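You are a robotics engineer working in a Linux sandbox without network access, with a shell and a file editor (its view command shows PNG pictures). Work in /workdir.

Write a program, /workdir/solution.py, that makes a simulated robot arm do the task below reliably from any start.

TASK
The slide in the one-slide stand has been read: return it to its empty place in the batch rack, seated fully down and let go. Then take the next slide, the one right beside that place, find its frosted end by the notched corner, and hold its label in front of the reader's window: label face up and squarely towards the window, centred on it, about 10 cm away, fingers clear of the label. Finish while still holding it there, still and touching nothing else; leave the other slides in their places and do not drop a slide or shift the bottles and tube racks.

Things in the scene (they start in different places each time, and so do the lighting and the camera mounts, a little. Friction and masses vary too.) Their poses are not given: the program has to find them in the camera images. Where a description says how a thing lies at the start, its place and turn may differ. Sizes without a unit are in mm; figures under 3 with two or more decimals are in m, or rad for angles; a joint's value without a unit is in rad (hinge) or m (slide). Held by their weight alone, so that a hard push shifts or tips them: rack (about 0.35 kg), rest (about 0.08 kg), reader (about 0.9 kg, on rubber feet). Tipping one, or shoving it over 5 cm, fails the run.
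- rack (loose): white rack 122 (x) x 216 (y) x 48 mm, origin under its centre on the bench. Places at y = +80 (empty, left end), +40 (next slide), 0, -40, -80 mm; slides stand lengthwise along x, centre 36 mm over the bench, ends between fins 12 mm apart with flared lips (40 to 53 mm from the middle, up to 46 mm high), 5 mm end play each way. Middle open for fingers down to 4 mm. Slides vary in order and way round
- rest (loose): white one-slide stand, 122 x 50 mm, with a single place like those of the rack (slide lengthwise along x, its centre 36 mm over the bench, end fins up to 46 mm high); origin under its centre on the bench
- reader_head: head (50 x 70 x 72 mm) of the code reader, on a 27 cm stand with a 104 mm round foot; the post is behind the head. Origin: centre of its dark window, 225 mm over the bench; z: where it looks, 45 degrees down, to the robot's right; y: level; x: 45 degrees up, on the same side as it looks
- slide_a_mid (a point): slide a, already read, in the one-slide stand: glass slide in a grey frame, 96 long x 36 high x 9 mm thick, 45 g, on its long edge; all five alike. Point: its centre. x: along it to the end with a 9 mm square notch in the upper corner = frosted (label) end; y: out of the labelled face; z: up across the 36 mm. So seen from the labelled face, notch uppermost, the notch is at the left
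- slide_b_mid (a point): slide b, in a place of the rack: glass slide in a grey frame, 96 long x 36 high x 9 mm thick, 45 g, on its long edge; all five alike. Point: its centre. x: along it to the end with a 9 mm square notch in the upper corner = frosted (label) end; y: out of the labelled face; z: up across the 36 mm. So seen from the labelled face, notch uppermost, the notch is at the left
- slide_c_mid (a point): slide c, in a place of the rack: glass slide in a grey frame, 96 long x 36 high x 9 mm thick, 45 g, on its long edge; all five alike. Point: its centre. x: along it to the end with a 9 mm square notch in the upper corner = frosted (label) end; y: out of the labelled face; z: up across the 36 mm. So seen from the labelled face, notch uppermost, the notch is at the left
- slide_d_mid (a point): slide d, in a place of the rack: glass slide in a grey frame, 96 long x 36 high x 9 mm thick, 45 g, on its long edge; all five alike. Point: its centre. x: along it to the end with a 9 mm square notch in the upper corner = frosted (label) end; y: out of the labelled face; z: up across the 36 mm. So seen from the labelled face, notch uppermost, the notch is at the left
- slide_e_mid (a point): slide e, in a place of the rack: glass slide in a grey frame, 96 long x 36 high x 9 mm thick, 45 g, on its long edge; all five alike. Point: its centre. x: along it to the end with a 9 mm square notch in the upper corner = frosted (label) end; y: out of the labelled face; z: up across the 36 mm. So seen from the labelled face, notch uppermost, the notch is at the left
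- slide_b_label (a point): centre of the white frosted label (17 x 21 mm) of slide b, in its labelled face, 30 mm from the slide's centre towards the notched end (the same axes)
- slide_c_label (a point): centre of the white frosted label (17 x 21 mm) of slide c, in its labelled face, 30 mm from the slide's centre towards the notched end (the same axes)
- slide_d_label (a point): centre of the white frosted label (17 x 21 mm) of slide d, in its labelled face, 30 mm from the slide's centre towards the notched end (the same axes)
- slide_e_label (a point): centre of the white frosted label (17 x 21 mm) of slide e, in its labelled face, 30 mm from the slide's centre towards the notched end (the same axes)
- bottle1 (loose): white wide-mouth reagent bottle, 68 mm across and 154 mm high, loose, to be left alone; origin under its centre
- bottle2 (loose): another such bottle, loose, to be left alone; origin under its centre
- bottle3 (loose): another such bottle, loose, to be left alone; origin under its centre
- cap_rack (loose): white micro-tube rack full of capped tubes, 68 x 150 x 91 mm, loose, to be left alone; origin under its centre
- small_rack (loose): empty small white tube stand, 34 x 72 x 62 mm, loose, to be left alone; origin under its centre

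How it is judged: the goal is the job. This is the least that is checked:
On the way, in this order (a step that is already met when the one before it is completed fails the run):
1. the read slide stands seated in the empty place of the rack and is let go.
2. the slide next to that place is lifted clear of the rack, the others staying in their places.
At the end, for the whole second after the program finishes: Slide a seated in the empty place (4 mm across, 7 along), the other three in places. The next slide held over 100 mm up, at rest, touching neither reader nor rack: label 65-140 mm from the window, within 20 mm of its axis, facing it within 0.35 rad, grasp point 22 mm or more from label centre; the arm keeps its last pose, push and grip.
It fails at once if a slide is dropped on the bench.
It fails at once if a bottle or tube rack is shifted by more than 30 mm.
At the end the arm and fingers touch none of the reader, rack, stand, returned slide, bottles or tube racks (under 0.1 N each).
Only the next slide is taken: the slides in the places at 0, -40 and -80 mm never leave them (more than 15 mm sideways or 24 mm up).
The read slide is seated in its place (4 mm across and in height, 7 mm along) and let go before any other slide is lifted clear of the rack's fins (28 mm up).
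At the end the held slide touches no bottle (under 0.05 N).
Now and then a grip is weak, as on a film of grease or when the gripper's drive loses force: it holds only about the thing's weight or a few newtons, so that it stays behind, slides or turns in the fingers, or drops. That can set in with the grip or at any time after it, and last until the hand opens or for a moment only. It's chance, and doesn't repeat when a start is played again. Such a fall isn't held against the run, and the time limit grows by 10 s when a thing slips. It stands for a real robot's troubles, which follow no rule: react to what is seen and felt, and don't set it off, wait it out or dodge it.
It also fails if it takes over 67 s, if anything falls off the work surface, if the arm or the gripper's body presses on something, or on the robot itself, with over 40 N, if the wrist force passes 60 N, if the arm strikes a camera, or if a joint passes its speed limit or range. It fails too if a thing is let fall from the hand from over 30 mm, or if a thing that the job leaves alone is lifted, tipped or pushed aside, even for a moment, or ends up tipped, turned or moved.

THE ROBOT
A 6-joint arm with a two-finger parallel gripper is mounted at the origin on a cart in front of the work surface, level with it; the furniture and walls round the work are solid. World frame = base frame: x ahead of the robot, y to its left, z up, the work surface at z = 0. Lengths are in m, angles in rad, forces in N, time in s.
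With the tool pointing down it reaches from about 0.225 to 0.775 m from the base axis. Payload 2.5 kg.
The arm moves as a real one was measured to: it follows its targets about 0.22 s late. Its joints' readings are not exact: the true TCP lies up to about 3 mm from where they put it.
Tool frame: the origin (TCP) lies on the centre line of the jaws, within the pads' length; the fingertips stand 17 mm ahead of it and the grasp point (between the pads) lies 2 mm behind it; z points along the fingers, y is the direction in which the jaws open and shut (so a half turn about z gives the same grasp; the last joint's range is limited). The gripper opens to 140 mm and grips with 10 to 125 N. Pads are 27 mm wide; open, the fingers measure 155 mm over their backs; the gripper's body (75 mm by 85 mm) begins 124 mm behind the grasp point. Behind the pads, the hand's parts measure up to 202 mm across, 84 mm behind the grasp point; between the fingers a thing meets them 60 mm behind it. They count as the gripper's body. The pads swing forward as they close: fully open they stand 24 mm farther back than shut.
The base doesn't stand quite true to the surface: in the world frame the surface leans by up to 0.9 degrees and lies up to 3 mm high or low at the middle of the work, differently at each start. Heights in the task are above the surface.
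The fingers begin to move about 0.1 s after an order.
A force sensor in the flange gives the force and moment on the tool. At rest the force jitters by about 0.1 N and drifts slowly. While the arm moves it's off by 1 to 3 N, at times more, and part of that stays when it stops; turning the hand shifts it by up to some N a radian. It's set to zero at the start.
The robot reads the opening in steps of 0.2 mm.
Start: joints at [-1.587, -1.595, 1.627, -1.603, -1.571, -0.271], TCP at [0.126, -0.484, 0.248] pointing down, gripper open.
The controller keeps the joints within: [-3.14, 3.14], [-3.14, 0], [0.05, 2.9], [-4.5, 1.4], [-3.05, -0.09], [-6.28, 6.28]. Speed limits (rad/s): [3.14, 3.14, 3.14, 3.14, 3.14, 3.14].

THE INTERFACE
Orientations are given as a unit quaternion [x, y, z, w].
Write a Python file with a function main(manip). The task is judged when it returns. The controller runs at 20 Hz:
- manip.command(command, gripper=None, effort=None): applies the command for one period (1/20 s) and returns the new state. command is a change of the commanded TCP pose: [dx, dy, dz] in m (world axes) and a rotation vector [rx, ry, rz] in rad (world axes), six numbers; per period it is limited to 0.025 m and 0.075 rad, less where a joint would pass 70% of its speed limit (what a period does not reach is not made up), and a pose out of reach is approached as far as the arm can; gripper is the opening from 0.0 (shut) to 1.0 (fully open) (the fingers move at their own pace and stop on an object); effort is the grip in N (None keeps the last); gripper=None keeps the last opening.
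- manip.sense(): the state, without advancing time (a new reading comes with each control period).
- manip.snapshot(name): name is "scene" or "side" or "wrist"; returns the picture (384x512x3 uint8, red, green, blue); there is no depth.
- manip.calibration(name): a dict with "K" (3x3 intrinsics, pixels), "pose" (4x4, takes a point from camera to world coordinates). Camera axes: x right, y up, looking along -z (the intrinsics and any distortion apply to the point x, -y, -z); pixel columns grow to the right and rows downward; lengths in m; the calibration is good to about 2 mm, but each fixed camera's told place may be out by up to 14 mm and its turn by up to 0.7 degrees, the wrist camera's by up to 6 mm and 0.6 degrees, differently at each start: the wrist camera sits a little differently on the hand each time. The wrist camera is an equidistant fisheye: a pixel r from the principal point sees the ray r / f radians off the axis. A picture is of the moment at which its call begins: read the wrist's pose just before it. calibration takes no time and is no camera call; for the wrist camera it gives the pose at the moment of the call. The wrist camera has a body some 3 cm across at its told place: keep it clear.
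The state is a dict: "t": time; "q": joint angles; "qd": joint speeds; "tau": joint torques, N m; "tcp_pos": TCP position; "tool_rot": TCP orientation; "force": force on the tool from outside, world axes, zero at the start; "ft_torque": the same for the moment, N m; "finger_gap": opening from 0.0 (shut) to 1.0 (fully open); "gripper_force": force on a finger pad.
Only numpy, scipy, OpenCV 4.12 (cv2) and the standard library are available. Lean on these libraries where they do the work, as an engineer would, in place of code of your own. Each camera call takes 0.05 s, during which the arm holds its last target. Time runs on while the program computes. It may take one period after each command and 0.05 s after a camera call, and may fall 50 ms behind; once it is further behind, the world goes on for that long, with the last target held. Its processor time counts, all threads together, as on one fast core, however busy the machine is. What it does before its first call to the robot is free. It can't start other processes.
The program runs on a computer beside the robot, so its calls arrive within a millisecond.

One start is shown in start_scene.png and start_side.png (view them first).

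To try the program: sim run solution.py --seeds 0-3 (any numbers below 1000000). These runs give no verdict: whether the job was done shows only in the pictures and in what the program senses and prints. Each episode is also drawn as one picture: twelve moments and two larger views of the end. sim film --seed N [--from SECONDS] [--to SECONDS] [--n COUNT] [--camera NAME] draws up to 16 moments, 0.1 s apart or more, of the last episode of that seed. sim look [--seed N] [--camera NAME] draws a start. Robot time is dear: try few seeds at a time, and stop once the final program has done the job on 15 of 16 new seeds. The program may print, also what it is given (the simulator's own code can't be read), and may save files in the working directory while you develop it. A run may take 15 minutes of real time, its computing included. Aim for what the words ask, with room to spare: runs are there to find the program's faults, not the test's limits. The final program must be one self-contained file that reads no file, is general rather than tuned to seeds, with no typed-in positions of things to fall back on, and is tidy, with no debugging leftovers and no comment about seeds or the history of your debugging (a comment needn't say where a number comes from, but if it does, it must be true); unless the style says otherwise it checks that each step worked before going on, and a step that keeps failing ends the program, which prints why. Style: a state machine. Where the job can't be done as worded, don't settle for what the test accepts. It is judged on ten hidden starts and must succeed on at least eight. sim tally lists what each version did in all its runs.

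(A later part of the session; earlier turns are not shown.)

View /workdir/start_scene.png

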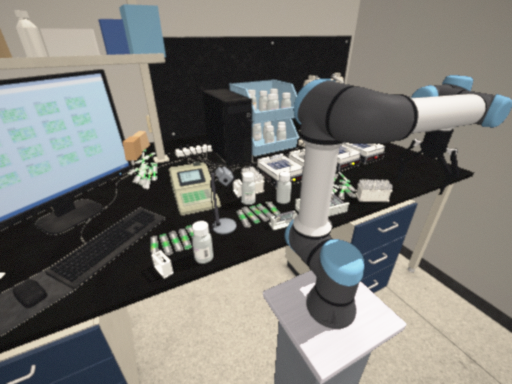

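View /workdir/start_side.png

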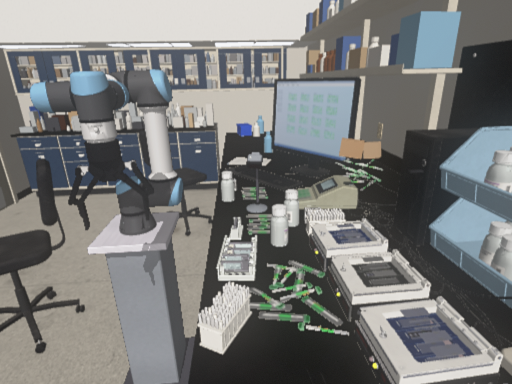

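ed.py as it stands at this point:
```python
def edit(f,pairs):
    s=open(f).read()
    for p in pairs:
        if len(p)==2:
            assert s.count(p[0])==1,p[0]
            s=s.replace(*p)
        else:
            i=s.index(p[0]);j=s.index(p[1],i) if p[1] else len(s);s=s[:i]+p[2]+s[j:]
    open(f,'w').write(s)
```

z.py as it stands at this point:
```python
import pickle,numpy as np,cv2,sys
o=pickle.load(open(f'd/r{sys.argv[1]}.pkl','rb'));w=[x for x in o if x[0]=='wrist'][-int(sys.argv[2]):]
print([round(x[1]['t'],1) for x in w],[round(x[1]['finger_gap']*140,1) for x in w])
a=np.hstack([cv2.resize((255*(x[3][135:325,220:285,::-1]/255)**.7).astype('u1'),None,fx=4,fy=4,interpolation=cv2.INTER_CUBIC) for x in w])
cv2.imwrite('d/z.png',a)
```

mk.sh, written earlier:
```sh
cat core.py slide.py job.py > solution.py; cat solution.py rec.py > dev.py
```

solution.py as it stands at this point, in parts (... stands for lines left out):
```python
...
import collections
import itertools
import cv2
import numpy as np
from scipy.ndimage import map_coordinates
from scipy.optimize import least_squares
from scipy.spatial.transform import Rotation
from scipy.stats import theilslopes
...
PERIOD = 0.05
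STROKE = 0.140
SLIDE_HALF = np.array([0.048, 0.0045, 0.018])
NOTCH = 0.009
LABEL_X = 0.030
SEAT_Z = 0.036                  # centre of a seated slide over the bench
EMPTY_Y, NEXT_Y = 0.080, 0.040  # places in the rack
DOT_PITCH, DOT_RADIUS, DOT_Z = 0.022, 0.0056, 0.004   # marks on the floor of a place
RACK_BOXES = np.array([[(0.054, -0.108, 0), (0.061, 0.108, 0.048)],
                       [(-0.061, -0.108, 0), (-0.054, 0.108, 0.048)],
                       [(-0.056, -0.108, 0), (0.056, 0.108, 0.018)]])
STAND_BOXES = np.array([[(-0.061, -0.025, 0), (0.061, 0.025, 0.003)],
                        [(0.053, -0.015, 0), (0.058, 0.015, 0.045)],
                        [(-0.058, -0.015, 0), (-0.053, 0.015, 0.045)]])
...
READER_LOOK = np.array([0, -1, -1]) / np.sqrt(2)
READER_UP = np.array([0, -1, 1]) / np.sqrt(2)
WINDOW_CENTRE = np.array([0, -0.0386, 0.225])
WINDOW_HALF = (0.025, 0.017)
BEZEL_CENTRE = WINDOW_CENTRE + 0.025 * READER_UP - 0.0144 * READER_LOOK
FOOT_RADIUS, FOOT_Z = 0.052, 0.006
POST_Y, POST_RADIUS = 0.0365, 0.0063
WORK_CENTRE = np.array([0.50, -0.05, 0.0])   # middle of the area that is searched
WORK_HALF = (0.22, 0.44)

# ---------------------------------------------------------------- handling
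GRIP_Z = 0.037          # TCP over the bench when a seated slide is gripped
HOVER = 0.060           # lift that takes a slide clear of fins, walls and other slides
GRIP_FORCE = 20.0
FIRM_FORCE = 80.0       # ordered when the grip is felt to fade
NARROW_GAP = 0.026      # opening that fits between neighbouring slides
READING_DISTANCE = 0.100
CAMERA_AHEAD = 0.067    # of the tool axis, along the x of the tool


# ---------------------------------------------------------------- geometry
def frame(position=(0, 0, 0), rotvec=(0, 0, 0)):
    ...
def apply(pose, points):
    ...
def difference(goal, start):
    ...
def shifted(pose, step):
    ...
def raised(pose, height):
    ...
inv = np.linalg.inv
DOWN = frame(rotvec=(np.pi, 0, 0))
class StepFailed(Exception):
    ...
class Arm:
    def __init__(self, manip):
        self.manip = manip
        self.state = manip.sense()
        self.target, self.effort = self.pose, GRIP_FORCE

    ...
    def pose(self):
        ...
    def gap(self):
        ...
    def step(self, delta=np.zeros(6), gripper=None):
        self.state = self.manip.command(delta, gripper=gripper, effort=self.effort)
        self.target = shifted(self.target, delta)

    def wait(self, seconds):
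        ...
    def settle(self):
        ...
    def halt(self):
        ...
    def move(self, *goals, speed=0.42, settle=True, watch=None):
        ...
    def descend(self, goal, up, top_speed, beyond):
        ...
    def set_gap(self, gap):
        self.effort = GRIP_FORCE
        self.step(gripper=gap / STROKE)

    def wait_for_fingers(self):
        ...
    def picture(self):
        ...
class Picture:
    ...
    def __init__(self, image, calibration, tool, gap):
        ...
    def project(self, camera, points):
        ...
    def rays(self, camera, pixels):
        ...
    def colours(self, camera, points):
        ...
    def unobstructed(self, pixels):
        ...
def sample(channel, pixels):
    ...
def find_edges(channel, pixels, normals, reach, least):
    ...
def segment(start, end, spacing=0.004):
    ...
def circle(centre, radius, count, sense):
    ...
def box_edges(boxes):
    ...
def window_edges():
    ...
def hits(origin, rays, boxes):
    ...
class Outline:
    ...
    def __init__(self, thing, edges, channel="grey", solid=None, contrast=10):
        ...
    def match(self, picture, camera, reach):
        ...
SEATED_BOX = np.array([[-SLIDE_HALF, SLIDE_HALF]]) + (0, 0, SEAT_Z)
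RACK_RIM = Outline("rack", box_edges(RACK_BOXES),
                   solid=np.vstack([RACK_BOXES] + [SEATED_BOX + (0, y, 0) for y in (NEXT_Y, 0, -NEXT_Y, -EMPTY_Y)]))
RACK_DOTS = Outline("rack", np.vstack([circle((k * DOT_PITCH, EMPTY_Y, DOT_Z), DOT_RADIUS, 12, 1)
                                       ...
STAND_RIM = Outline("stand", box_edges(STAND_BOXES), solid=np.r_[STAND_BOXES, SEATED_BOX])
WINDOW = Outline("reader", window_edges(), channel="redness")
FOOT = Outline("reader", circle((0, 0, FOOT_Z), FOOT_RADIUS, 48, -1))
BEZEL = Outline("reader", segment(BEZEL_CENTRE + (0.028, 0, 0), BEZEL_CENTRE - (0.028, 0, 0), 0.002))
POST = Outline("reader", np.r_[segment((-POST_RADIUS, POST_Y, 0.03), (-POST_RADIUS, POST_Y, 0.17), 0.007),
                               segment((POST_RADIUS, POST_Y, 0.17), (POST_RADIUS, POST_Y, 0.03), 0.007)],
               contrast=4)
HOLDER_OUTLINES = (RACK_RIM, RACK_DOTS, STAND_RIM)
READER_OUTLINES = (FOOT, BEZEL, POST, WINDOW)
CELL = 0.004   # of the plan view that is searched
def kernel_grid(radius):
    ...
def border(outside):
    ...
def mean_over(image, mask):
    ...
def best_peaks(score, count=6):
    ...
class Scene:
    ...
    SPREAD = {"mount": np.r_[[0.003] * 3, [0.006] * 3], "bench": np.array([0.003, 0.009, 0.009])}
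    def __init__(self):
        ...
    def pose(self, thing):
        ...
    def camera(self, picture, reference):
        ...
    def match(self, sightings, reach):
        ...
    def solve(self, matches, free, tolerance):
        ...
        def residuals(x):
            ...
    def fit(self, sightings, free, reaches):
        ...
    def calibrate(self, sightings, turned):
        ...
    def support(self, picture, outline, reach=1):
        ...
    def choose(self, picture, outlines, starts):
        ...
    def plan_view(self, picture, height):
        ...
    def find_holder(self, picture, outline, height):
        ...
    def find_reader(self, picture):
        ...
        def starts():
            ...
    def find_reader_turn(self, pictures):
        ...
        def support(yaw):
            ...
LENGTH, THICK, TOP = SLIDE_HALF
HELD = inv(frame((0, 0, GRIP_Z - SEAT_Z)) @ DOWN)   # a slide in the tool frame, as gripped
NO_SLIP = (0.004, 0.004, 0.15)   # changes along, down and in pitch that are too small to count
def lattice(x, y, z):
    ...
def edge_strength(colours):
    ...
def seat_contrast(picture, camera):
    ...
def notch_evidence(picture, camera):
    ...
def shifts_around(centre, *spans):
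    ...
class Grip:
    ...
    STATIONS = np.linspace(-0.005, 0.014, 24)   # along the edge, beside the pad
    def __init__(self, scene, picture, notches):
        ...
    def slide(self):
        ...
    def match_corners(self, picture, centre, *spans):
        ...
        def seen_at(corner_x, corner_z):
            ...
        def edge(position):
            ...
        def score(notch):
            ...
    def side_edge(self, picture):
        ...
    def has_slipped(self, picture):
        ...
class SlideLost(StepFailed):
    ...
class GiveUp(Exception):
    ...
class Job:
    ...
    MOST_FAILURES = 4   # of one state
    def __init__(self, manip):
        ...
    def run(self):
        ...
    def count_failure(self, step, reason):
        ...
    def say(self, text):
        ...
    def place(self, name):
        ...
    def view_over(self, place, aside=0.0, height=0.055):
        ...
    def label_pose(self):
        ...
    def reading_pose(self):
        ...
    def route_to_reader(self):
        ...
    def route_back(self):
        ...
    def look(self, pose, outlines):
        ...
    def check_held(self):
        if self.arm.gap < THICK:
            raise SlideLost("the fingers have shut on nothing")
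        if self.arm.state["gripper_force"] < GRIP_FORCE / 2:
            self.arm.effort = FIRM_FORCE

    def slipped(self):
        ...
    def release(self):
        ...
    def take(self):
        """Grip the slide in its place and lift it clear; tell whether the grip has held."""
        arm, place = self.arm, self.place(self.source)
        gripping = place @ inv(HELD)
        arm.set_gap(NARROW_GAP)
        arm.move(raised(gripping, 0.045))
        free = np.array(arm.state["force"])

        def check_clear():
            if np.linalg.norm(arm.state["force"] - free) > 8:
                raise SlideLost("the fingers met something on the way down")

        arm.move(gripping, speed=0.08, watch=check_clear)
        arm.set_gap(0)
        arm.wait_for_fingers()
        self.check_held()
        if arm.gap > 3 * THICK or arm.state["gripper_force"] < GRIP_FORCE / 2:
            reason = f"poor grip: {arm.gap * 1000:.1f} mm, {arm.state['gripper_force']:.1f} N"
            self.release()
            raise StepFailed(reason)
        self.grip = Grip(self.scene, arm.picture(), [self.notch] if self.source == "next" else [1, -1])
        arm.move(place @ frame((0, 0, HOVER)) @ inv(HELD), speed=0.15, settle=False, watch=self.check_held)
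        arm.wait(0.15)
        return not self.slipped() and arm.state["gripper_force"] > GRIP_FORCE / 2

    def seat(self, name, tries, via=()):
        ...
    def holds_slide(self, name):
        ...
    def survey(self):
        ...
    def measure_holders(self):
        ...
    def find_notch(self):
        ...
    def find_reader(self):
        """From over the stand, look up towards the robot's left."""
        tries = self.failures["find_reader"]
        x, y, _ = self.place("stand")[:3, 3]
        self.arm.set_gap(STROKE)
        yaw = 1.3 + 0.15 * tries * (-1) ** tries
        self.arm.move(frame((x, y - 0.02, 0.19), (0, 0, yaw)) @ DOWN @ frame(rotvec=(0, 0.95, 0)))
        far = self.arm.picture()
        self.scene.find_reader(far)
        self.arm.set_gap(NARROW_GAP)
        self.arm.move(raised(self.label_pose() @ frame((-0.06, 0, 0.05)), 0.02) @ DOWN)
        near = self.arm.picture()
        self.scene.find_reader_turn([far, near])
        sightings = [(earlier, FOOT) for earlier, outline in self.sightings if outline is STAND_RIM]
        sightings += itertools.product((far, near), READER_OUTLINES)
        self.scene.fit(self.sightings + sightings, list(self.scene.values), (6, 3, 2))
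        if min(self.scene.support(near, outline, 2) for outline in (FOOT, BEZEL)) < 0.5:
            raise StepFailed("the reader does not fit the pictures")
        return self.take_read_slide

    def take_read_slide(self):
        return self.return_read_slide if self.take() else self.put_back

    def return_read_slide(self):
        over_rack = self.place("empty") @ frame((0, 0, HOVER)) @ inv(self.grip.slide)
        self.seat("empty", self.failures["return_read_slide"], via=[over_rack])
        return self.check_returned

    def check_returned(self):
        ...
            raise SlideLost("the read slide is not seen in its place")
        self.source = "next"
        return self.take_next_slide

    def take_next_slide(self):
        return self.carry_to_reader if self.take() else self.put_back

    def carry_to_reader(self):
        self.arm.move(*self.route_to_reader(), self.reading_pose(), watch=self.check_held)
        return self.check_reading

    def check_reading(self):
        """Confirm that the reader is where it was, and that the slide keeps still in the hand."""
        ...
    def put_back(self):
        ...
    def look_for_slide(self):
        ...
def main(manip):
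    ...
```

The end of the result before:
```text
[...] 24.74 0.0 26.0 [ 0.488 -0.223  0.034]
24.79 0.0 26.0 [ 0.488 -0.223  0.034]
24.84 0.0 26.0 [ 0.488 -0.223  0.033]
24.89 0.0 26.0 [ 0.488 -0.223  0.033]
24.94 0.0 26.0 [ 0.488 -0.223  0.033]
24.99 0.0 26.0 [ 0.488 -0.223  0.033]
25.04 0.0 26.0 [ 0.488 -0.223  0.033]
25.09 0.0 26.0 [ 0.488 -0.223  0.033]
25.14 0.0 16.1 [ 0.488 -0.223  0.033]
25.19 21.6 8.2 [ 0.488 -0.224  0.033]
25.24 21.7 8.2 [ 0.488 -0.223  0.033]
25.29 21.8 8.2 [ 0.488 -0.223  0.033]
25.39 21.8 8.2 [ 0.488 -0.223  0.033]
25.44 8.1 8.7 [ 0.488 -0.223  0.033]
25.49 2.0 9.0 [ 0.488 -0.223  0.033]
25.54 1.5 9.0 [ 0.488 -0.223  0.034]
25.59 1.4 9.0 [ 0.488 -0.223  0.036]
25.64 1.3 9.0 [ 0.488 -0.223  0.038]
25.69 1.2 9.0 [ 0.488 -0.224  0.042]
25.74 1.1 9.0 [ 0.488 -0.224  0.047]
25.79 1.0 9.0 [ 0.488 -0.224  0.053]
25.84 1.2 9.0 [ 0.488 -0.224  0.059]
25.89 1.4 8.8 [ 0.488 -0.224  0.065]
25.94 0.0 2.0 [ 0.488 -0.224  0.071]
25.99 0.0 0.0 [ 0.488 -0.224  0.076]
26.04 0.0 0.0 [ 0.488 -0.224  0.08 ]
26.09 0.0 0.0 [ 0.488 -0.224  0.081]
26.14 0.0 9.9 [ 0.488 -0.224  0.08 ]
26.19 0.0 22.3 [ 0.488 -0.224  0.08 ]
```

```bash
cd /workdir; python3 - <<'E'
from ed import edit
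edit('core.py',[("FIRM_FORCE = 80.0       # ordered when the grip is felt to fade\n",""),
("        self.target, self.effort = self.pose, GRIP_FORCE\n","        self.target = self.pose\n"),("effort=self.effort","effort=GRIP_FORCE"),("        self.effort = GRIP_FORCE\n","")])
edit('job.py',[('''        if self.arm.state["gripper_force"] < GRIP_FORCE / 2:
            self.arm.effort = FIRM_FORCE
''',''),
("        arm.move(gripping, speed=0.08, watch","    def seat",'''        def check_firm():
            self.check_held()
            if arm.gap > 3 * THICK or arm.state["gripper_force"] < GRIP_FORCE / 2:
                reason = f"poor grip: {arm.gap * 1000:.1f} mm, {arm.state['gripper_force']:.1f} N"
                arm.halt()
                arm.descend(gripping, place[:3, 2], 0.08, 0)
                self.release()
                raise StepFailed(reason)

        arm.move(gripping, speed=0.08, watch=check_clear)
        arm.set_gap(0)
        arm.wait_for_fingers()
        check_firm()
        self.grip = Grip(self.scene, arm.picture(), [self.notch] if self.source == "next" else [1, -1])
        arm.move(place @ frame((0, 0, HOVER)) @ inv(HELD), speed=0.15, settle=False, watch=check_firm)
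        arm.wait(0.15)
        check_firm()
        return not self.slipped()

''')])
E
sh mk.sh
cat > inj1.py <<'E'

# faults: fake fading force in the first lift, real momentary opening in both carries
_step=Arm.step;F={'n':0,'job':None,'done':set()}
_say=Job.say
def say(self,t):
    if ' ' not in t: F['state']=t;F['n']=0;F['job']=self
    _say(self,t)
Job.say=say
def step(self,delta=np.zeros(6),gripper=None):
    F['n']+=1;st=F['state']
    if st in('return_read_slide','carry_to_reader') and st not in F['done']:
        if F['n']==OPEN_AT[st]: gripper=.0098/.14
        if F['n']==OPEN_AT[st]+1: gripper=0;F['done'].add(st)
    _step(self,delta,gripper)
    if st=='take_read_slide' and st not in F['done'] and self.gap<.01 and self.pose[2,3]>.05:
        self.state=dict(self.state,gripper_force=3.);F['done'].add(st)
Arm.step=step
OPEN_AT={'return_read_slide':14,'carry_to_reader':30}
E
cat > inj2.py <<'E'

_c=Job.check_reading;N=[0]
def check_reading(self):
    N[0]+=1
    return self.put_back if N[0]==1 else _c(self)
Job.check_reading=check_reading
E
cat solution.py inj1.py rec.py > dev2.py; sim run dev2.py --seeds 11 | cut -c1-200;cat solution.py inj2.py rec.py > dev3.py; sim run dev3.py --seeds 14 | cut -c1-200
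```

```text
seed 11: ran (38.37 s, 2.87 s of it while the program computed)
  peaks (forces smoothed over 0.04 s; joint_speed as a share of its limit): {'wrist_N': 6.95, 'joint_speed': 0.51}
  printed:
      0.0 s  survey
      1.9 s  measure_holders
      9.3 s  find_notch
      9.3 s  notch at the near end (step -0.45, frosting -0.50)
      9.3 s  find_reader
     13.2 s  take_read_slide
     19.8 s  take_read_slide failed: poor grip: 8.2 mm, 3.0 N
     19.8 s  take_read_slide
     23.1 s  return_read_slide
     25.1 s  the slide has slipped: 13 mm down, turned 0.02 rad
     28.6 s  check_returned
     29.6 s  take_next_slide
     33.3 s  carry_to_reader
     36.8 s  check_reading
     36.9 s  done: the label is held in front of the reader
    {'mount': array([-0.0002,  0.0048,  0.0034,  0.0048,  0.0103, -0.0044]), 'bench': array([-0.0012, -0.0008, -0.0056]), 'rack': array([ 0.4362, -0.2827, -0.1865]), 'stand': array([ 0.4234, -0.0269, 
    along 0.0005 final support [0.62, 0.73, 0.16, 0.93]
    label in window frame [ 0.0025 -0.098  -0.0019] normal [-0.0136  0.9999  0.0001]
    grip force [ 0.  21.5 21.7]
    record 23
seed 11 drawn, picture: /workdir/pics/film_27_11.png
1 run
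seed 14: ran (54.81 s, 1.56 s of it while the program computed)
  peaks (forces smoothed over 0.04 s; joint_speed as a share of its limit): {'wrist_N': 11.8, 'joint_speed': 0.55}
  printed:
      0.0 s  survey
      1.9 s  measure_holders
      8.2 s  find_notch
      8.2 s  notch at the near end (step -0.68, frosting -0.29)
      8.2 s  find_reader
     12.2 s  take_read_slide
     17.2 s  return_read_slide
     22.0 s  check_returned
     23.0 s  take_next_slide
     27.0 s  take_next_slide failed: poor grip: 8.7 mm, 7.6 N
     27.0 s  take_next_slide
     30.3 s  the slide has slipped: -6 mm down, turned 0.00 rad
     30.3 s  put_back
     33.1 s  the slide has slipped: -13 mm down, turned 0.00 rad
     34.1 s  gripping failed: the grip was weak
     34.1 s  take_next_slide
     37.3 s  carry_to_reader
     40.6 s  check_reading
     40.6 s  put_back
     46.6 s  gripping failed: the grip was weak
     46.6 s  take_next_slide
     49.9 s  carry_to_reader
     53.3 s  check_reading
     53.3 s  done: the label is held in front of the reader
    {'mount': array([-0.0014,  0.0038, -0.0005,  0.0022, -0.0016, -0.0075]), 'bench': array([ 0.0012, -0.0014, -0.008 ]), 'rack': array([ 0.4425, -0.2774, -0.0793]), 'stand': array([ 0.4354, -0.0428, 
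    along 0.0 final support [0.67, 0.87, 0.33, 0.93]
    label in window frame [ 0.0017 -0.0988 -0.0011] normal [-0.0093  1.     -0.    ]
    grip force [ 7.1 12.1 21.6]
    record 24
seed 14 drawn, picture: /workdir/pics/film_28_14.png
1 run
```

```bash
cd /workdir; python3 z.py 23 7; cp d/z.png d/z1.png; python3 - <<'E'
import pickle,numpy as np,cv2
o=pickle.load(open('d/r24.pkl','rb'));w=[x for x in o if x[0]=='wrist' and 26<x[1]['t']<38]
print([round(x[1]['t'],1) for x in w],[round(x[1]['finger_gap']*140,1) for x in w],[round(x[1]['gripper_force'],1) for x in w])
a=np.hstack([cv2.resize((255*(x[3][135:325,220:285,::-1]/255)**.7).astype('u1'),None,fx=4,fy=4,interpolation=cv2.INTER_CUBIC) for x in w])
b=cv2.imread('d/z1.png');W=min(a.shape[1],b.shape[1]);cv2.imwrite('d/z.png',np.vstack([a[:,:W],b[:,-W:]]))
for s in pickle.load(open('d/l24.pkl','rb')):
    if 26<s['t']<34 and int(s['t']*20)%3==0: print(round(s['t'],2),round(s['gripper_force'],1),round(s['finger_gap']*140,1),s['tcp_pos'][2].round(4),s['force'].round(1))
E
```

View /workdir/d/z.png

```text
[27.7, 29.6, 32.4, 33.3, 36.8, 36.9, 36.9] [7.9, 26.0, 8.2, 8.2, 8.1, 8.1, 8.1]
[29.4, 30.3, 31.1, 33.1, 36.4, 37.3] [8.4, 8.7, 8.7, 8.7, 8.4, 8.4] [21.8, 12.1, 12.1, 12.1, 21.8, 21.6]
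26.11 7.1 8.8 0.0397 [ 0.8 -0.1 -0.4]
26.26 0.0 25.7 0.0385 [ 1.2  0.6 -0.3]
26.41 0.0 26.0 0.038 [1.  0.2 0.2]
26.56 0.0 26.0 0.0385 [ 1.2  0.1 -0.4]
26.71 0.0 26.0 0.0455 [ 0.9 -0.  -1.9]
26.86 0.0 26.0 0.0637 [-0.  -0.3 -0.8]
27.01 0.0 26.0 0.0831 [0.3 0.4 0. ]
27.16 0.0 26.0 0.0927 [0.9 0.3 0.2]
27.31 0.0 26.0 0.0914 [ 1.5  0.3 -0.1]
27.46 0.0 26.0 0.0864 [ 1.9 -0.  -0. ]
27.61 0.0 26.0 0.084 [ 1.2  0.3 -0. ]
27.76 0.0 26.0 0.0833 [0.4 0.  0.3]
27.91 0.0 26.0 0.0829 [0.5 0.5 0.3]
28.06 0.0 26.0 0.0802 [ 1.  -0.4  0.5]
28.21 0.0 26.0 0.0731 [0.8 1.  0.5]
28.36 0.0 26.0 0.0631 [0.4 0.5 0.7]
28.51 0.0 26.0 0.0524 [1.2 0.6 0.2]
28.66 0.0 26.0 0.044 [ 0.5 -0.  -0.4]
28.81 0.0 26.0 0.0398 [ 1.1 -0.1 -0.2]
28.96 0.0 26.0 0.0385 [1.  0.1 0.1]
29.11 0.0 26.0 0.0382 [1.2 0.  0.1]
29.26 21.7 8.4 0.0382 [ 0.5 -0.2  0.8]
29.56 14.1 8.5 0.0384 [ 0.8  0.1 -0.7]
29.71 12.1 8.7 0.0431 [ 0.8  0.7 -1.6]
29.86 12.1 8.7 0.0557 [ 0.5  0.3 -1.2]
30.01 12.1 8.7 0.0729 [ 0.4  0.5 -1.8]
30.16 12.1 8.7 0.0876 [ 1.4  0.3 -0.6]
30.46 12.1 8.7 0.0963 [ 0.6  0.5 -0.6]
30.61 12.1 8.7 0.0915 [ 0.8 -0.2  0.1]
30.76 12.1 8.7 0.0847 [ 1.5  0.5 -1. ]
30.91 12.1 8.7 0.0816 [ 0.9  0.2 -0.2]
31.06 12.1 8.7 0.0807 [0.8 0.2 0.2]
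31.21 12.1 8.7 0.0805 [0.9 0.4 0.2]
31.36 12.1 8.7 0.0774 [ 0.8  0.3 -0.3]
31.51 12.1 8.7 0.0684 [1.  0.5 0.3]
31.66 12.1 8.7 0.0573 [ 0.8  0.3 -0.5]
31.81 12.1 8.7 0.0468 [ 0.7  0.9 -1.4]
31.96 12.1 8.7 0.0405 [ 1.3  0.7 -0.3]
32.11 12.2 8.7 0.0375 [0.5 0.7 1.5]
32.26 12.1 8.7 0.036 [0.8 0.4 1.4]
32.41 12.1 8.7 0.0349 [0.5 0.7 1.2]
32.56 12.1 8.7 0.034 [0.4 0.8 0.9]
32.71 12.1 8.7 0.0331 [0.6 0.7 1.1]
32.86 12.1 8.7 0.0321 [0.6 0.7 0.8]
33.01 12.1 8.7 0.0313 [1.  0.7 0.6]
33.31 0.0 18.6 0.0296 [ 1.   0.1 -0.4]
33.46 0.0 26.0 0.0294 [ 0.7  0.4 -0.6]
33.61 0.0 26.0 0.0294 [ 0.8  0.1 -1. ]
33.76 0.0 26.0 0.0334 [ 1.2  0.4 -1.1]
33.91 0.0 26.0 0.0482 [ 0.7 -0.3 -0.7]
```

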